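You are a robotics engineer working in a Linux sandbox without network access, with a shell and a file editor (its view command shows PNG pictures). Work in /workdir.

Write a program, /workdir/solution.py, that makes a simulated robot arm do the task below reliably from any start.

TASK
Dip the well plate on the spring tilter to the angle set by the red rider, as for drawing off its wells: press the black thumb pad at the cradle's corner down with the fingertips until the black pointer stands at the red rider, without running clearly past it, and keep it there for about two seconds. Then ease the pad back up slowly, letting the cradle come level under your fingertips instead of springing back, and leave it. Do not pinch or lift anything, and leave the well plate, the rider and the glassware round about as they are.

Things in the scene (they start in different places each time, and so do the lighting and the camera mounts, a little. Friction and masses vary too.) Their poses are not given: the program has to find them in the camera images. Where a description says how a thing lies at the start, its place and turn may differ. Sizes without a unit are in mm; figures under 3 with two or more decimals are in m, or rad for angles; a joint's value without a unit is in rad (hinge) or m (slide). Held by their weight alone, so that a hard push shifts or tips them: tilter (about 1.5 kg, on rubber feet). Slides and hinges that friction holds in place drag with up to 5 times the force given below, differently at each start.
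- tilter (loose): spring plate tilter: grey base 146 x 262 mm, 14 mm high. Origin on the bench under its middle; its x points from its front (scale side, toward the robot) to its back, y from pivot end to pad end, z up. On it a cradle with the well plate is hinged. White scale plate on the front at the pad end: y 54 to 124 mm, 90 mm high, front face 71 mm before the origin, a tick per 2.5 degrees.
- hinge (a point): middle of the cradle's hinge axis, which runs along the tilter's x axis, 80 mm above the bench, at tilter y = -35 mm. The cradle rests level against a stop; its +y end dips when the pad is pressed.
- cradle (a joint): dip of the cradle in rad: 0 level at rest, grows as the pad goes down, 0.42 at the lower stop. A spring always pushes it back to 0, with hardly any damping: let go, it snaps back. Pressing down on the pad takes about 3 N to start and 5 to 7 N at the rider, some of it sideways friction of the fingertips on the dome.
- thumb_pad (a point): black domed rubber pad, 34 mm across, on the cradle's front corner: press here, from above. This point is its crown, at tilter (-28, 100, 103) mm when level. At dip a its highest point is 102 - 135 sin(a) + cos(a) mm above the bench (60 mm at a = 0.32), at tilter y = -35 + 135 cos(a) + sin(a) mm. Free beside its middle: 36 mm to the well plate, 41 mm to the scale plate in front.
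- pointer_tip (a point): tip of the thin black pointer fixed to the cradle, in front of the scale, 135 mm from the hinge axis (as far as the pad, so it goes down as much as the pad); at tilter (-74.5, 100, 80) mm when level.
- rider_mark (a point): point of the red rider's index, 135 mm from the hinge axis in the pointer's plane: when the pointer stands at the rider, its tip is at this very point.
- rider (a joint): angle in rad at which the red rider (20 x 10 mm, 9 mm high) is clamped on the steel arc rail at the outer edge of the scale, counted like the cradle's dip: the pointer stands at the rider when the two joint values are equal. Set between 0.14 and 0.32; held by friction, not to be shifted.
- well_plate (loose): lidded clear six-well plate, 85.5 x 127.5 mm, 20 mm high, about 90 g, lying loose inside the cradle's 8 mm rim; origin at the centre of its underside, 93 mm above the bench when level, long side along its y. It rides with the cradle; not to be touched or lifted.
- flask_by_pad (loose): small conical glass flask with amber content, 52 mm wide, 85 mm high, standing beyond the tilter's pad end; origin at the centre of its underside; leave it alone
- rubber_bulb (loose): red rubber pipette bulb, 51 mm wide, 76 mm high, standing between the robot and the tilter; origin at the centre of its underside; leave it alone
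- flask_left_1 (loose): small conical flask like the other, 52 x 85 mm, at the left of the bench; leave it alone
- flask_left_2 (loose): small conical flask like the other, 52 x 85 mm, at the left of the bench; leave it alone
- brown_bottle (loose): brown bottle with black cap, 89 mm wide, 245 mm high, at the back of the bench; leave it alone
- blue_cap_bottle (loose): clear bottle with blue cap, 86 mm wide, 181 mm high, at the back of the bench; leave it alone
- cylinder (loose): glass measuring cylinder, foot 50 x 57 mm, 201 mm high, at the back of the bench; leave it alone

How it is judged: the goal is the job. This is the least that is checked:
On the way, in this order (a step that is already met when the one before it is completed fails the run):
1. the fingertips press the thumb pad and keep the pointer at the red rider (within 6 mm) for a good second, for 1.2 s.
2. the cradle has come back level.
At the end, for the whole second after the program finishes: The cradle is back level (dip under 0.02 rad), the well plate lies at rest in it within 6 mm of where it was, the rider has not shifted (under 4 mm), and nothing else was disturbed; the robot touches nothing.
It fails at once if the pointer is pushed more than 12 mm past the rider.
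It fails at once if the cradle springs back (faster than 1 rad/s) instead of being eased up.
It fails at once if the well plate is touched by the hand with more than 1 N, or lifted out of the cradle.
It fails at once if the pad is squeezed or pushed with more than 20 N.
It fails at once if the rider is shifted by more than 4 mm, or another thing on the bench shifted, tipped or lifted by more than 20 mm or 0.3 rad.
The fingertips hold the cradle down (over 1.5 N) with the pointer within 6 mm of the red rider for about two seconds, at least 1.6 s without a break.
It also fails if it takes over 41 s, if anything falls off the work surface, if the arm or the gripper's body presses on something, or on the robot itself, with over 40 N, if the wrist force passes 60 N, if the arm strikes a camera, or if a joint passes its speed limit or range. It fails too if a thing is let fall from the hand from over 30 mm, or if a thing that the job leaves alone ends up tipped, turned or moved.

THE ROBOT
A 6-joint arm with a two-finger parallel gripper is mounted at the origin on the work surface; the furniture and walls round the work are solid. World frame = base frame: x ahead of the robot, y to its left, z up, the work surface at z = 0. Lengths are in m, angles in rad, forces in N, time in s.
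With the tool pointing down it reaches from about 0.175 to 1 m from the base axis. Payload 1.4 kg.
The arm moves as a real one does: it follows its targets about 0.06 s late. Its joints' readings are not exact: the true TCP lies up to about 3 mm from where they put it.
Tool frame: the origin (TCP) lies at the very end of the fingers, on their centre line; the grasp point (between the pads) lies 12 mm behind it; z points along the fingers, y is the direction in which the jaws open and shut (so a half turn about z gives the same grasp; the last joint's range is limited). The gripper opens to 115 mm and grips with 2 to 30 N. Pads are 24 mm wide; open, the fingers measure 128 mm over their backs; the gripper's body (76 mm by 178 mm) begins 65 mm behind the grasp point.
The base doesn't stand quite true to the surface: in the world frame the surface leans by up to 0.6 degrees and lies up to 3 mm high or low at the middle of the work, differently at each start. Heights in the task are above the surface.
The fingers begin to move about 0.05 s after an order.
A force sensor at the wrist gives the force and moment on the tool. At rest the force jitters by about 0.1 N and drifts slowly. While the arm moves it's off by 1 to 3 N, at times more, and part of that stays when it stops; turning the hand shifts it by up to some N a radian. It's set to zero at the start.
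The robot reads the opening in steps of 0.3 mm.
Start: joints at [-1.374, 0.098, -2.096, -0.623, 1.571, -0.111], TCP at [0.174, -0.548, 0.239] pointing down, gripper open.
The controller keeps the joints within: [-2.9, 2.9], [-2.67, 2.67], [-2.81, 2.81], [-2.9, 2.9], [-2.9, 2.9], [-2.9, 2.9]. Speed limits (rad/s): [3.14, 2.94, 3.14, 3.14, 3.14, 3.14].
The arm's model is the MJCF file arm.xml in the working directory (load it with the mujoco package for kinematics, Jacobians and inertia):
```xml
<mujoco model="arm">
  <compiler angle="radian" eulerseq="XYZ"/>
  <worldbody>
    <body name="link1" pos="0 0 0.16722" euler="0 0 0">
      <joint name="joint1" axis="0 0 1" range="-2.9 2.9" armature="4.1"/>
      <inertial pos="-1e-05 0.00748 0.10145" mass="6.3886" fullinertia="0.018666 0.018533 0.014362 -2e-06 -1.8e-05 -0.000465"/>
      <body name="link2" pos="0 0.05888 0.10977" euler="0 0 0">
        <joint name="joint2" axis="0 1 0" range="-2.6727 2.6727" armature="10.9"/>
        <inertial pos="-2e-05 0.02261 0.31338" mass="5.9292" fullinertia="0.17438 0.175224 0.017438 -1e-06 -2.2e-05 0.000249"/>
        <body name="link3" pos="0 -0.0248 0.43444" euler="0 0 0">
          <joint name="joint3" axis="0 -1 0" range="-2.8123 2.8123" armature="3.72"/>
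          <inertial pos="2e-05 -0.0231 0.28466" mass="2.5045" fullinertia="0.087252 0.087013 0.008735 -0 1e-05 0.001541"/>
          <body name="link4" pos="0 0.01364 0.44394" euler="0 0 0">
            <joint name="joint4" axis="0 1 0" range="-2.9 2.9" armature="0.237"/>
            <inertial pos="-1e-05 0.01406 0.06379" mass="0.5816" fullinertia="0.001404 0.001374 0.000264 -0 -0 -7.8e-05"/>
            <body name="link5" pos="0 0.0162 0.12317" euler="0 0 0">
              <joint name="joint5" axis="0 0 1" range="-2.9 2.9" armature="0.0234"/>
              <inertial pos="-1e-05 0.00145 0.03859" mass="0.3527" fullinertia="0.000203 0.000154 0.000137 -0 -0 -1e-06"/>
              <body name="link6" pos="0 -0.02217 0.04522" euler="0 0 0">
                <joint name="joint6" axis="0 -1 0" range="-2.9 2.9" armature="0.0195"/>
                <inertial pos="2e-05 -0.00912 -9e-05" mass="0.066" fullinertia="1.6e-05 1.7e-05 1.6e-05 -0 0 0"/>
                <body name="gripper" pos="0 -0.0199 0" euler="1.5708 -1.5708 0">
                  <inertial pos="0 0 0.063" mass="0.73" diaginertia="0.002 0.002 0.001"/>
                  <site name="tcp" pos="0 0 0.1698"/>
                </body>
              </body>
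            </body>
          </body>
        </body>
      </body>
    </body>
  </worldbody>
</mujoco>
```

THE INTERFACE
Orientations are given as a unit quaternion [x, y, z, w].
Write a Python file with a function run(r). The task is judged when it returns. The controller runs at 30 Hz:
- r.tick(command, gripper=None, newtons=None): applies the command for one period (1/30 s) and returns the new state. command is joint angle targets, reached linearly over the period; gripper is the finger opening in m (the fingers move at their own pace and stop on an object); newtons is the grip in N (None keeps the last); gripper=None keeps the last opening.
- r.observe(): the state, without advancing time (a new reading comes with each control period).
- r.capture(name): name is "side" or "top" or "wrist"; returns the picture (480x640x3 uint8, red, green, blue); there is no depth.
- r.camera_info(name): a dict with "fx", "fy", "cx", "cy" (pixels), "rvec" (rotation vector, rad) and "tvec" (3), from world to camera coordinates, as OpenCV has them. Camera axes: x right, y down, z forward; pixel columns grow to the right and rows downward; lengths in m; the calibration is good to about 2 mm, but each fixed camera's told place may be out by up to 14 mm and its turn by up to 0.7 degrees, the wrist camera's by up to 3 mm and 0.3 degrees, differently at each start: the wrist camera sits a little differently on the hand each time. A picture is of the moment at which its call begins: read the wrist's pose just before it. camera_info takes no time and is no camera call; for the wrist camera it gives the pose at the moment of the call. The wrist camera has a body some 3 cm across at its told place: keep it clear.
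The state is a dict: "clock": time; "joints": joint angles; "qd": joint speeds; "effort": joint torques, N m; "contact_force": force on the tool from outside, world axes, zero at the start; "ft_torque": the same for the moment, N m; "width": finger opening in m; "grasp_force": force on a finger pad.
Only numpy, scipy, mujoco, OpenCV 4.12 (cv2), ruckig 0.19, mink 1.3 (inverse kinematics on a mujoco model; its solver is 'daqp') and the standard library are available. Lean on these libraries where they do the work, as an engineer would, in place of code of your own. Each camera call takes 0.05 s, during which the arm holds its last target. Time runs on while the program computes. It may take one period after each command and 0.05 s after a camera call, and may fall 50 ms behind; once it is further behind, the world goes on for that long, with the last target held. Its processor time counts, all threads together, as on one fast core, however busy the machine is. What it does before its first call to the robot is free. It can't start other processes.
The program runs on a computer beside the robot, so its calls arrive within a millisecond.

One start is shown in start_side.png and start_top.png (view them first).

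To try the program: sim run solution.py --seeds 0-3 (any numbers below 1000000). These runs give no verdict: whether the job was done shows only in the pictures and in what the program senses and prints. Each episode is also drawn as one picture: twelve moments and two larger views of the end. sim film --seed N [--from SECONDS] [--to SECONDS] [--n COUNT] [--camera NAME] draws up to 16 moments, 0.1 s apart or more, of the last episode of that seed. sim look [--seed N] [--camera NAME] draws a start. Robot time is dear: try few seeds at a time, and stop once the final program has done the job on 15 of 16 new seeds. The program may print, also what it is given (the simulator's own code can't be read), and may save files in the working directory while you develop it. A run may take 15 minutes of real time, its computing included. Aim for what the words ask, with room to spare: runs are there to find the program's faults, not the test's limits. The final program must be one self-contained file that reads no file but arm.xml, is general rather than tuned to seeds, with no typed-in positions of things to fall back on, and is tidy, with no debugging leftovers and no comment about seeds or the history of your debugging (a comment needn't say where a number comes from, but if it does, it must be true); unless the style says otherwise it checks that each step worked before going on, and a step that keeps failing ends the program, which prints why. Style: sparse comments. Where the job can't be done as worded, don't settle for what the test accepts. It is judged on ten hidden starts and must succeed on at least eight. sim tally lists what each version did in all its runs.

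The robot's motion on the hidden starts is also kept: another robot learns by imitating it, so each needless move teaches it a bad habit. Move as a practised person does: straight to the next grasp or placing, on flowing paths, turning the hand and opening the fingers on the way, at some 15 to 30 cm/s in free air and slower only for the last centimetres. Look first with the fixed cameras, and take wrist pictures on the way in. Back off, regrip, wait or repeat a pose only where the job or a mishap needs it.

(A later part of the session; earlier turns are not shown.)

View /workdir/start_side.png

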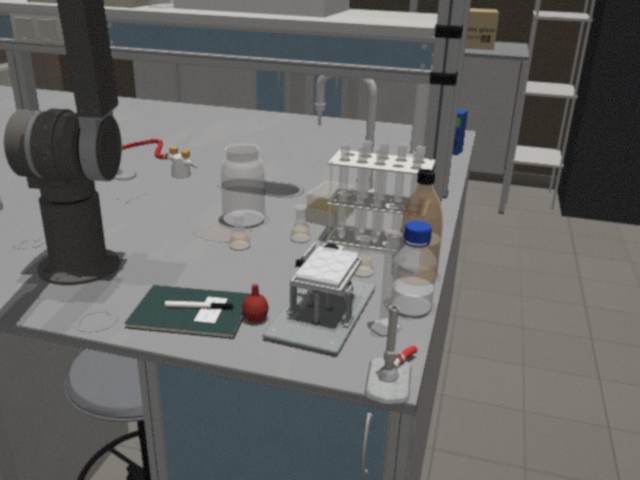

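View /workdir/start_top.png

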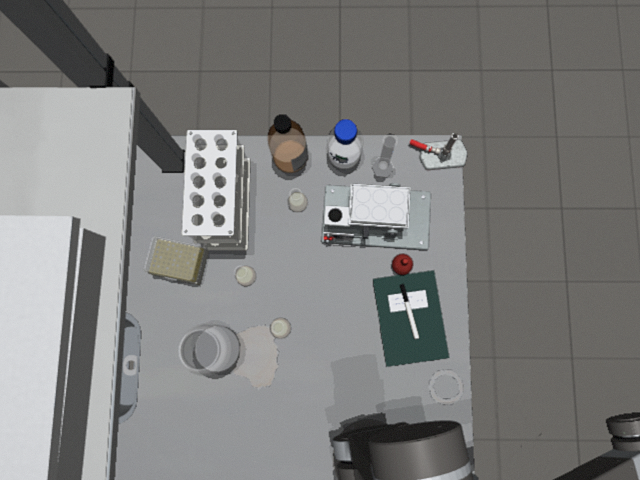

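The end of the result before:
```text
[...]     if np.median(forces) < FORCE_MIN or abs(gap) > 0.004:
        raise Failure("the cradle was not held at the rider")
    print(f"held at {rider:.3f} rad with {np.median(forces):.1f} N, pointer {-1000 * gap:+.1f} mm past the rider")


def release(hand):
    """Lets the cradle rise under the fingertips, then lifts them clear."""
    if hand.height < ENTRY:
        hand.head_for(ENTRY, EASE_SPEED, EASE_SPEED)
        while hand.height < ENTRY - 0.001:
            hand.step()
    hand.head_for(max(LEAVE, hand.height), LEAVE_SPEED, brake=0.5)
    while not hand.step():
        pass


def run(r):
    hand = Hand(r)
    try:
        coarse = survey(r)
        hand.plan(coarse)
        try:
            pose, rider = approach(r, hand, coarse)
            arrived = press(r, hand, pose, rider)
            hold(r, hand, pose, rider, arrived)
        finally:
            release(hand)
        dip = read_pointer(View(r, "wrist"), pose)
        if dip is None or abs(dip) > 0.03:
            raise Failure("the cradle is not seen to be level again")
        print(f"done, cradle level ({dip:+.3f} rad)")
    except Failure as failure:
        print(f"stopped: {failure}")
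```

```bash
cd /workdir; sim run solution.py --seeds 1000-1007 | tee dev/f1.txt | grep -v drawn
```

```text
seed 1000: ran (11.02 s)
  peaks (forces smoothed over 0.04 s; joint_speed as a share of its limit): {'wrist_N': 6.81, 'joint_speed': 0.44}
  printed:
    held at 0.227 rad with 5.6 N, pointer +0.4 mm past the rider
    done, cradle level (-0.002 rad)
seed 1001: ran (10.15 s)
  peaks (forces smoothed over 0.04 s; joint_speed as a share of its limit): {'wrist_N': 4.86, 'joint_speed': 0.4}
  printed:
    held at 0.157 rad with 5.1 N, pointer +0.3 mm past the rider
    done, cradle level (-0.007 rad)
seed 1002: ran (12.22 s)
  peaks (forces smoothed over 0.04 s; joint_speed as a share of its limit): {'wrist_N': 6.05, 'joint_speed': 0.39}
  printed:
    held at 0.278 rad with 6.1 N, pointer +0.6 mm past the rider
    done, cradle level (-0.006 rad)
seed 1003: ran (12.12 s)
  peaks (forces smoothed over 0.04 s; joint_speed as a share of its limit): {'wrist_N': 7.53, 'joint_speed': 0.38}
  printed:
    held at 0.306 rad with 7.6 N, pointer +0.5 mm past the rider
    done, cradle level (-0.006 rad)
seed 1004: ran (10.88 s)
  peaks (forces smoothed over 0.04 s; joint_speed as a share of its limit): {'wrist_N': 5.23, 'joint_speed': 0.44}
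  printed:
    held at 0.190 rad with 5.4 N, pointer +0.0 mm past the rider
    done, cradle level (-0.004 rad)
seed 1005: ran (11.42 s)
  peaks (forces smoothed over 0.04 s; joint_speed as a share of its limit): {'wrist_N': 6.18, 'joint_speed': 0.4}
  printed:
    held at 0.260 rad with 6.4 N, pointer +0.8 mm past the rider
    done, cradle level (-0.001 rad)
seed 1006: ran (11.15 s)
  peaks (forces smoothed over 0.04 s; joint_speed as a share of its limit): {'wrist_N': 6.63, 'joint_speed': 0.43}
  printed:
    held at 0.253 rad with 6.3 N, pointer +0.1 mm past the rider
    done, cradle level (-0.007 rad)
seed 1007: ran (10.68 s)
  peaks (forces smoothed over 0.04 s; joint_speed as a share of its limit): {'wrist_N': 6.01, 'joint_speed': 0.42}
  printed:
    held at 0.191 rad with 4.0 N, pointer -0.1 mm past the rider
    done, cradle level (+0.000 rad)
8 run
```

```bash
cd /workdir; sim film --seed 1003 --from 3.2 --to 11 --n 12 --camera wrist; sim film --seed 1003 --from 6.5 --to 7.5 --n 2 --camera side; grep drawn dev/f1.txt
```

```text
picture: /workdir/pics/part_1_1003.png
picture: /workdir/pics/part_2_1003.png
seed 1000 drawn, picture: /workdir/pics/film_23_1000.png
seed 1001 drawn, picture: /workdir/pics/film_23_1001.png
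seed 1002 drawn, picture: /workdir/pics/film_23_1002.png
seed 1003 drawn, picture: /workdir/pics/film_23_1003.png
seed 1004 drawn, picture: /workdir/pics/film_23_1004.png
seed 1005 drawn, picture: /workdir/pics/film_23_1005.png
seed 1006 drawn, picture: /workdir/pics/film_23_1006.png
seed 1007 drawn, picture: /workdir/pics/film_23_1007.png
```

View /workdir/pics/part_1_1003.png

View /workdir/pics/film_23_1003.png

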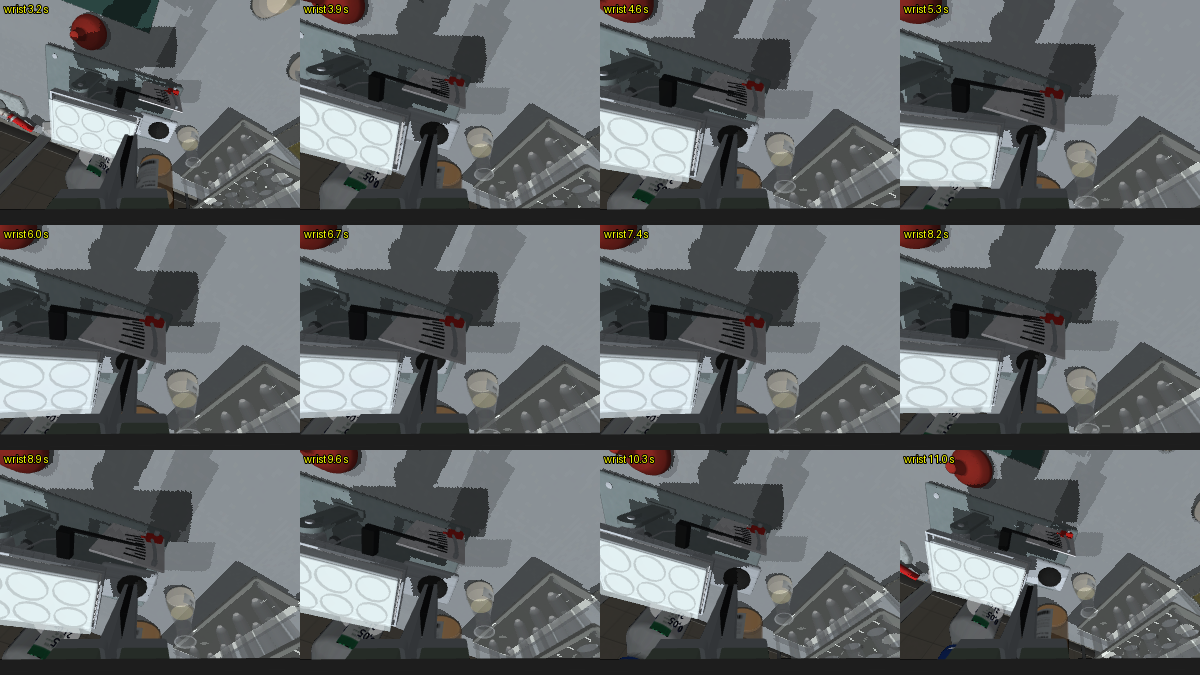

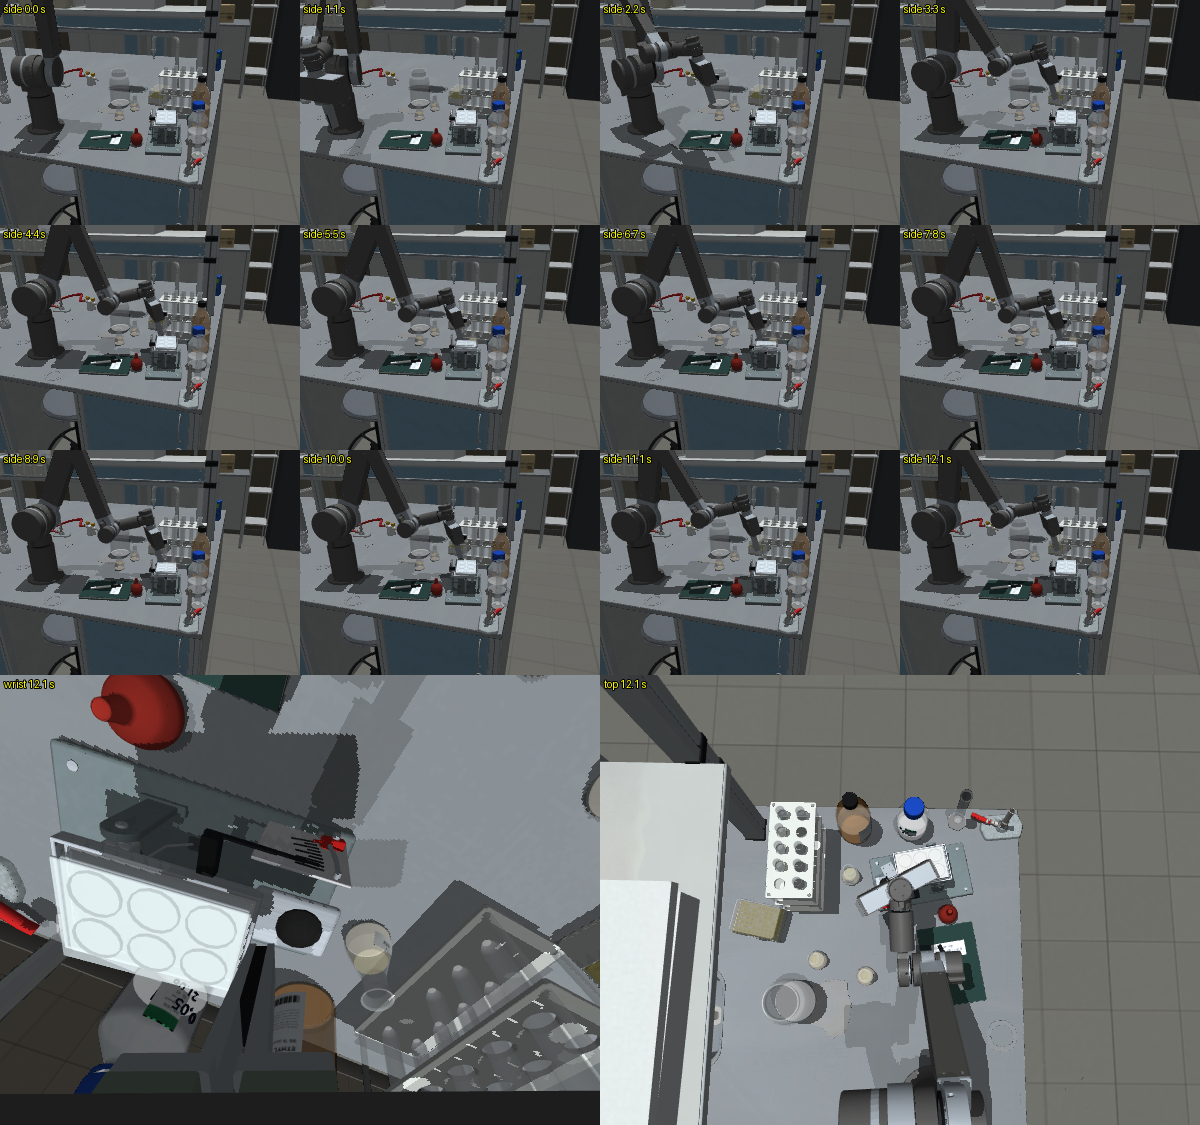

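```bash
cd /workdir; sim run solution.py --seeds 1008-1015 | tee dev/f2.txt | grep -v drawn; for s in $(seq 1000 1015); do sim film --seed $s --from 6.2 --to 6.2 --n 1 --camera wrist; done > dev/parts.txt; head -3 dev/parts.txt; python - <<'E'
import cv2,numpy as np
ims=[cv2.imread(l.split()[-1]) for l in open('dev/parts.txt')]; print(ims[0].shape)
ends=[cv2.imread(l.split()[-1]) for f in ('dev/f1.txt','dev/f2.txt') for l in open(f) if 'drawn' in l]
t=[np.hstack([cv2.resize(e[675:,:600],(280,210),interpolation=cv2.INTER_AREA),e[770:1010,780:1060][:210]]) for e in ends]
cv2.imwrite('/tmp/e.png',np.vstack([np.hstack(t[i:i+2]) for i in range(0,16,2)]))
E
```

```text
seed 1008: ran (10.58 s)
  peaks (forces smoothed over 0.04 s; joint_speed as a share of its limit): {'wrist_N': 5.34, 'joint_speed': 0.37}
  printed:
    held at 0.182 rad with 3.9 N, pointer -0.3 mm past the rider
    done, cradle level (+0.000 rad)
seed 1009: ran (10.05 s)
  peaks (forces smoothed over 0.04 s; joint_speed as a share of its limit): {'wrist_N': 4.41, 'joint_speed': 0.43}
  printed:
    held at 0.143 rad with 3.8 N, pointer -0.5 mm past the rider
    done, cradle level (+0.001 rad)
seed 1010: ran (10.28 s)
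  peaks (forces smoothed over 0.04 s; joint_speed as a share of its limit): {'wrist_N': 4.81, 'joint_speed': 0.36}
  printed:
    held at 0.143 rad with 4.3 N, pointer +0.2 mm past the rider
    done, cradle level (-0.000 rad)
seed 1011: ran (11.98 s)
  peaks (forces smoothed over 0.04 s; joint_speed as a share of its limit): {'wrist_N': 7.47, 'joint_speed': 0.41}
  printed:
    held at 0.305 rad with 6.8 N, pointer +0.4 mm past the rider
    done, cradle level (-0.009 rad)
seed 1012: ran (12.08 s)
  peaks (forces smoothed over 0.04 s; joint_speed as a share of its limit): {'wrist_N': 8.27, 'joint_speed': 0.37}
  printed:
    held at 0.310 rad with 6.8 N, pointer +0.5 mm past the rider
    done, cradle level (-0.002 rad)
seed 1013: ran (11.48 s)
  peaks (forces smoothed over 0.04 s; joint_speed as a share of its limit): {'wrist_N': 6.11, 'joint_speed': 0.43}
  printed:
    held at 0.268 rad with 5.8 N, pointer +0.4 mm past the rider
    done, cradle level (-0.006 rad)
seed 1014: ran (11.48 s)
  peaks (forces smoothed over 0.04 s; joint_speed as a share of its limit): {'wrist_N': 6.81, 'joint_speed': 0.36}
  printed:
    held at 0.235 rad with 5.9 N, pointer +0.7 mm past the rider
    done, cradle level (-0.001 rad)
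seed 1015: ran (10.98 s)
  peaks (forces smoothed over 0.04 s; joint_speed as a share of its limit): {'wrist_N': 5.39, 'joint_speed': 0.38}
  printed:
    held at 0.190 rad with 4.8 N, pointer -0.1 mm past the rider
    done, cradle level (+0.001 rad)
8 run
picture: /workdir/pics/part_3_1000.png
picture: /workdir/pics/part_4_1001.png
picture: /workdir/pics/part_5_1002.png
(450, 1200, 3)
```

```bash
cd /workdir; python - <<'E'
import cv2,numpy as np
ims=[cv2.imread(l.split()[-1]) for l in open('dev/parts.txt')]
t=[cv2.resize(i[130:310,170:370],None,fx=2.3,fy=2.3,interpolation=cv2.INTER_CUBIC) for i in ims]
cv2.imwrite('/tmp/h.png',np.vstack([np.hstack(t[i:i+4]) for i in range(0,16,4)]))
E
sim tally; rm -rf __pycache__
```

View /tmp/h.png

View /tmp/e.png

```text
version 1, dev/probe0.py: 1 runs, on seeds 0; peak wrist force 0 N, highest fall 0 mm, largest shift of a thing to be left alone 0 mm
version 2, dev/probe1.py: 1 runs, on seeds 0; peak wrist force 0 N, highest fall 0 mm, largest shift of a thing to be left alone 1 mm
version 3, dev/logged.py: 2 runs, on seeds 0-1; peak wrist force 6 N, highest fall 0 mm, largest shift of a thing to be left alone 1 mm
version 4, dev/logged.py: 6 runs, on seeds 11,18,20,23,25,28; peak wrist force 6 N, highest fall 0 mm, largest shift of a thing to be left alone 2 mm
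version 5, dev/logged.py: 5 runs, on seeds 8,11,14,17,27; peak wrist force 7 N, highest fall 0 mm, largest shift of a thing to be left alone 2 mm
version 6, solution.py as it stands: 16 runs, on seeds 1000-1015; peak wrist force 8 N, highest fall 0 mm, largest shift of a thing to be left alone 2 mm
```

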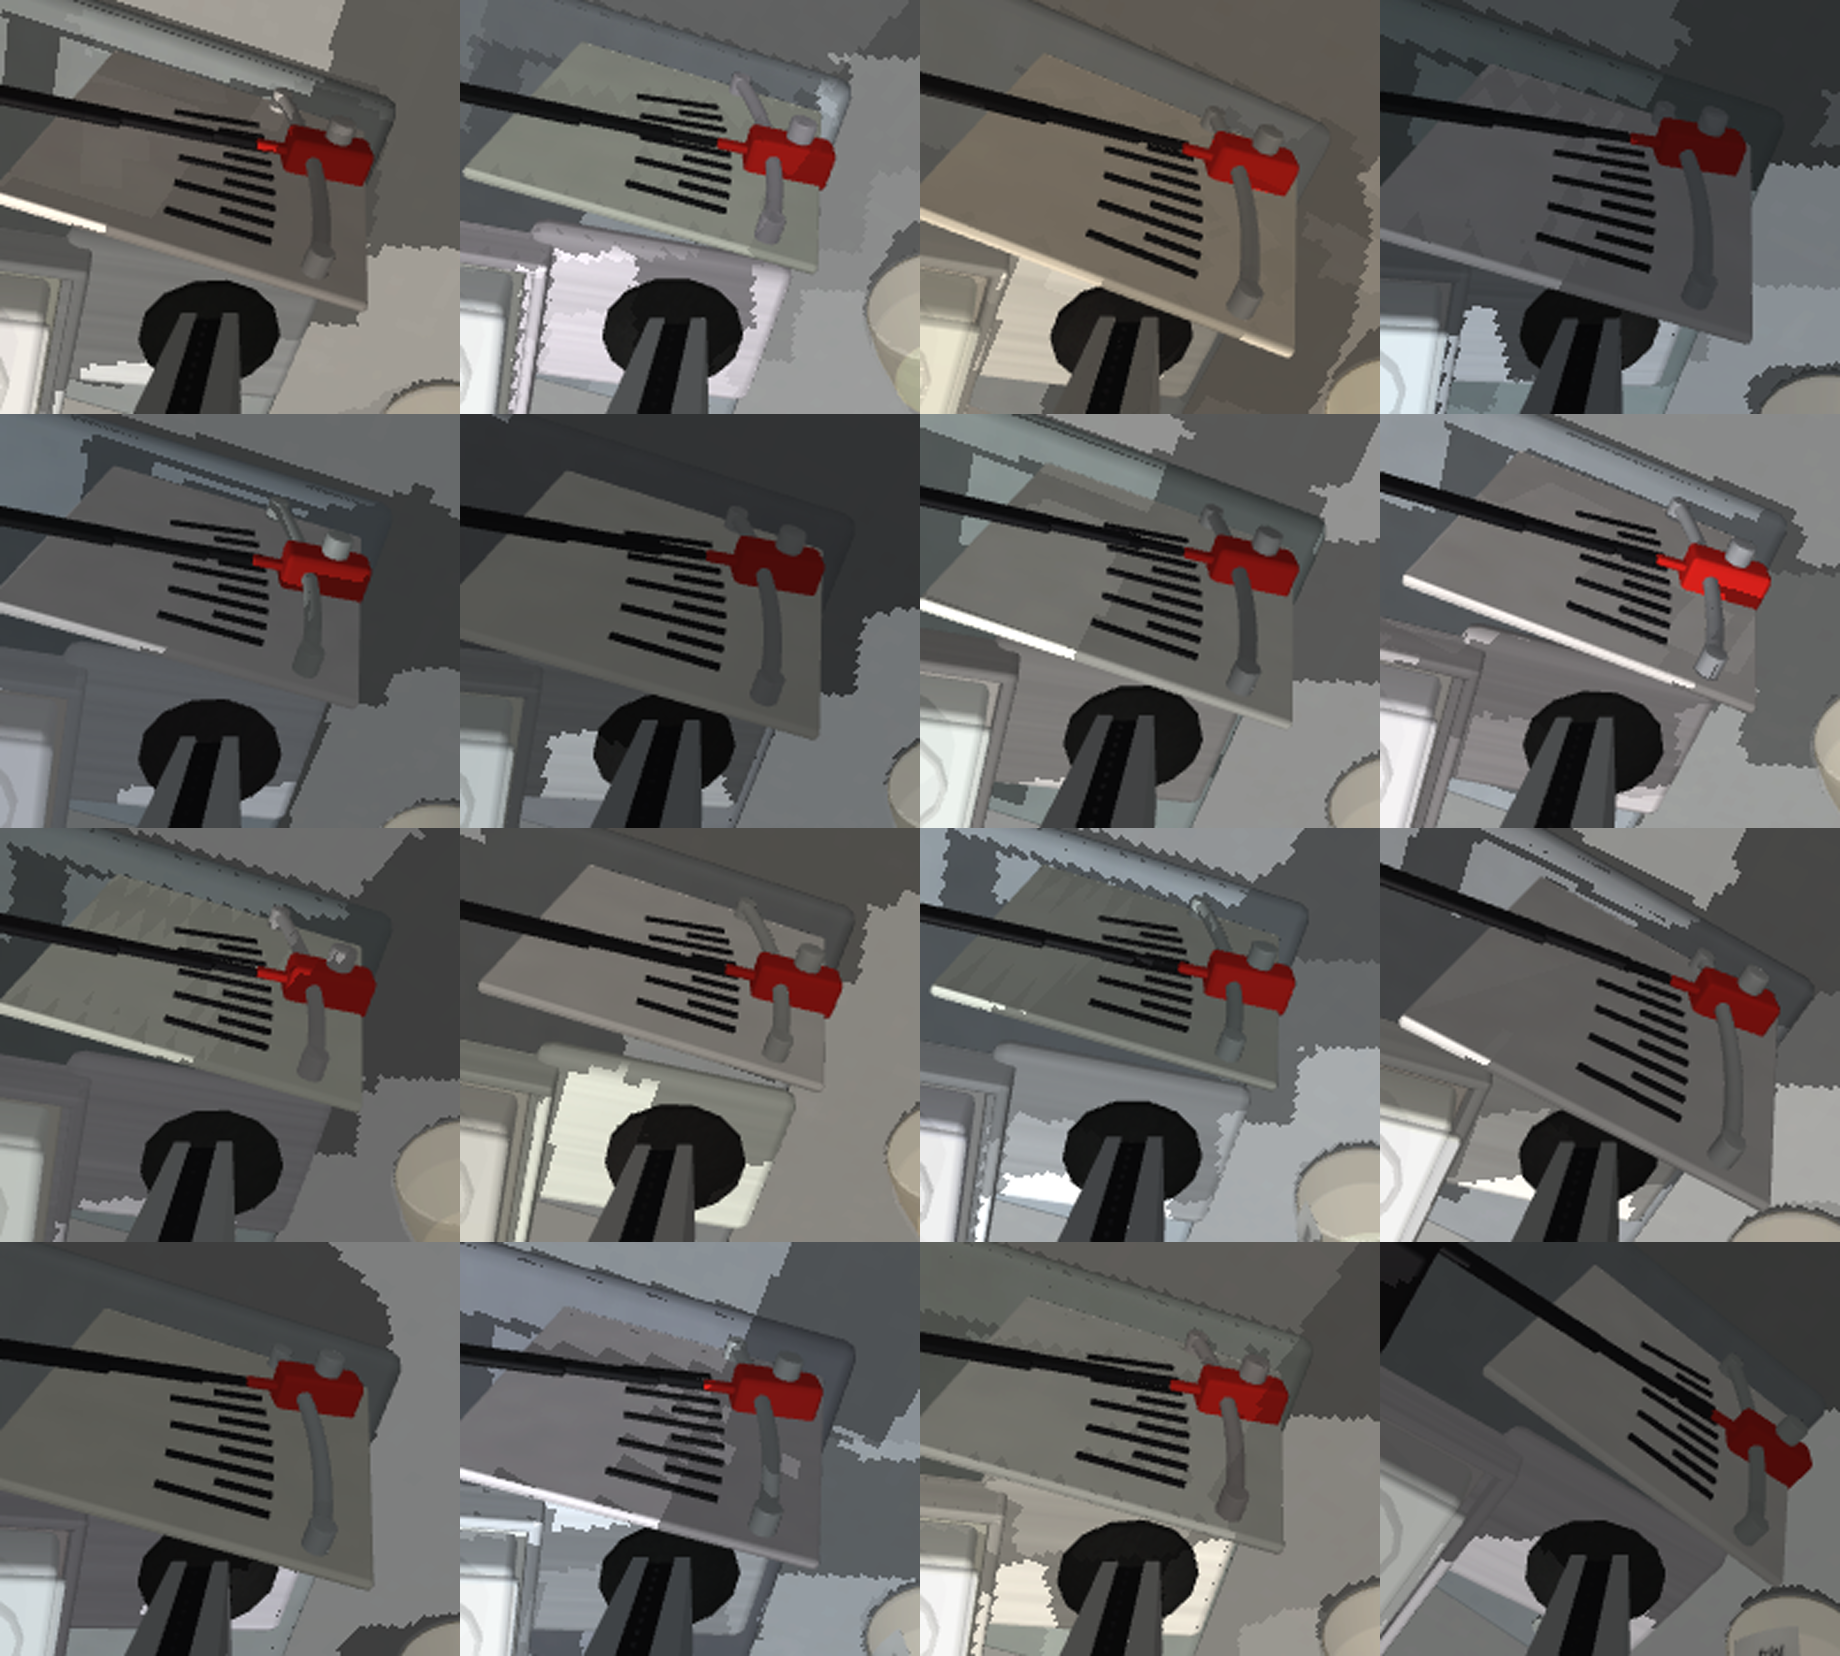

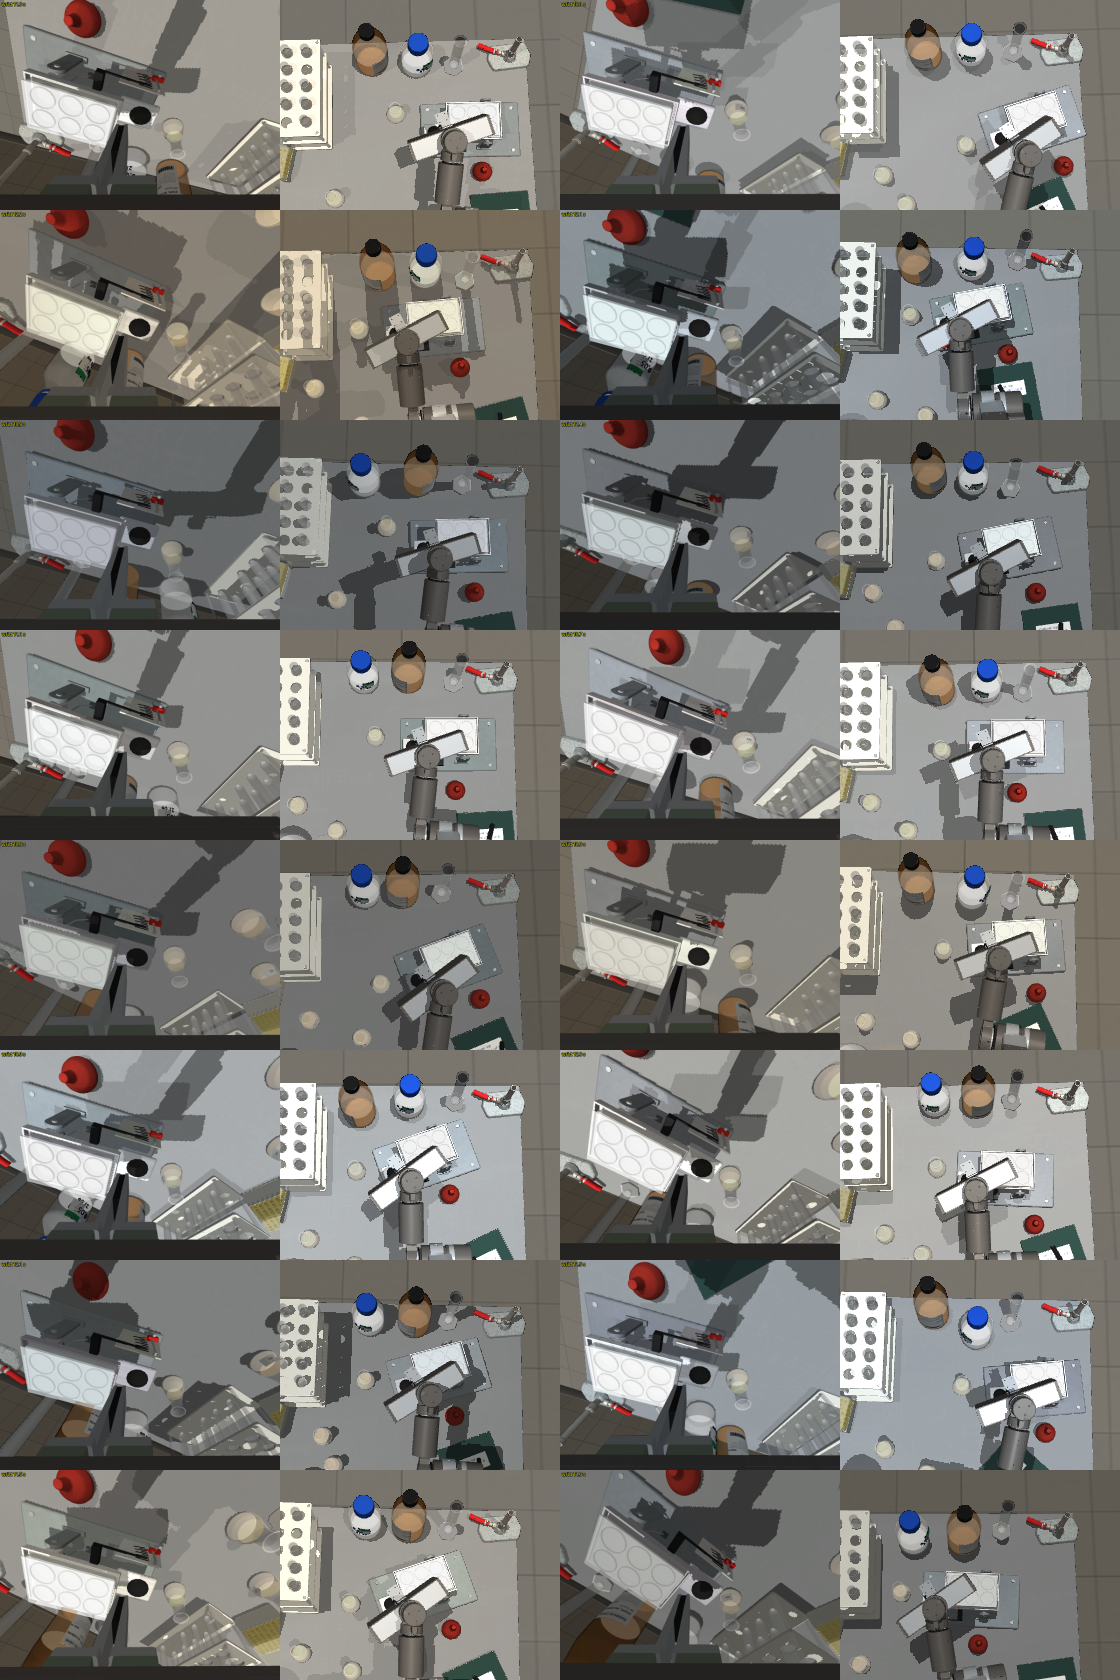

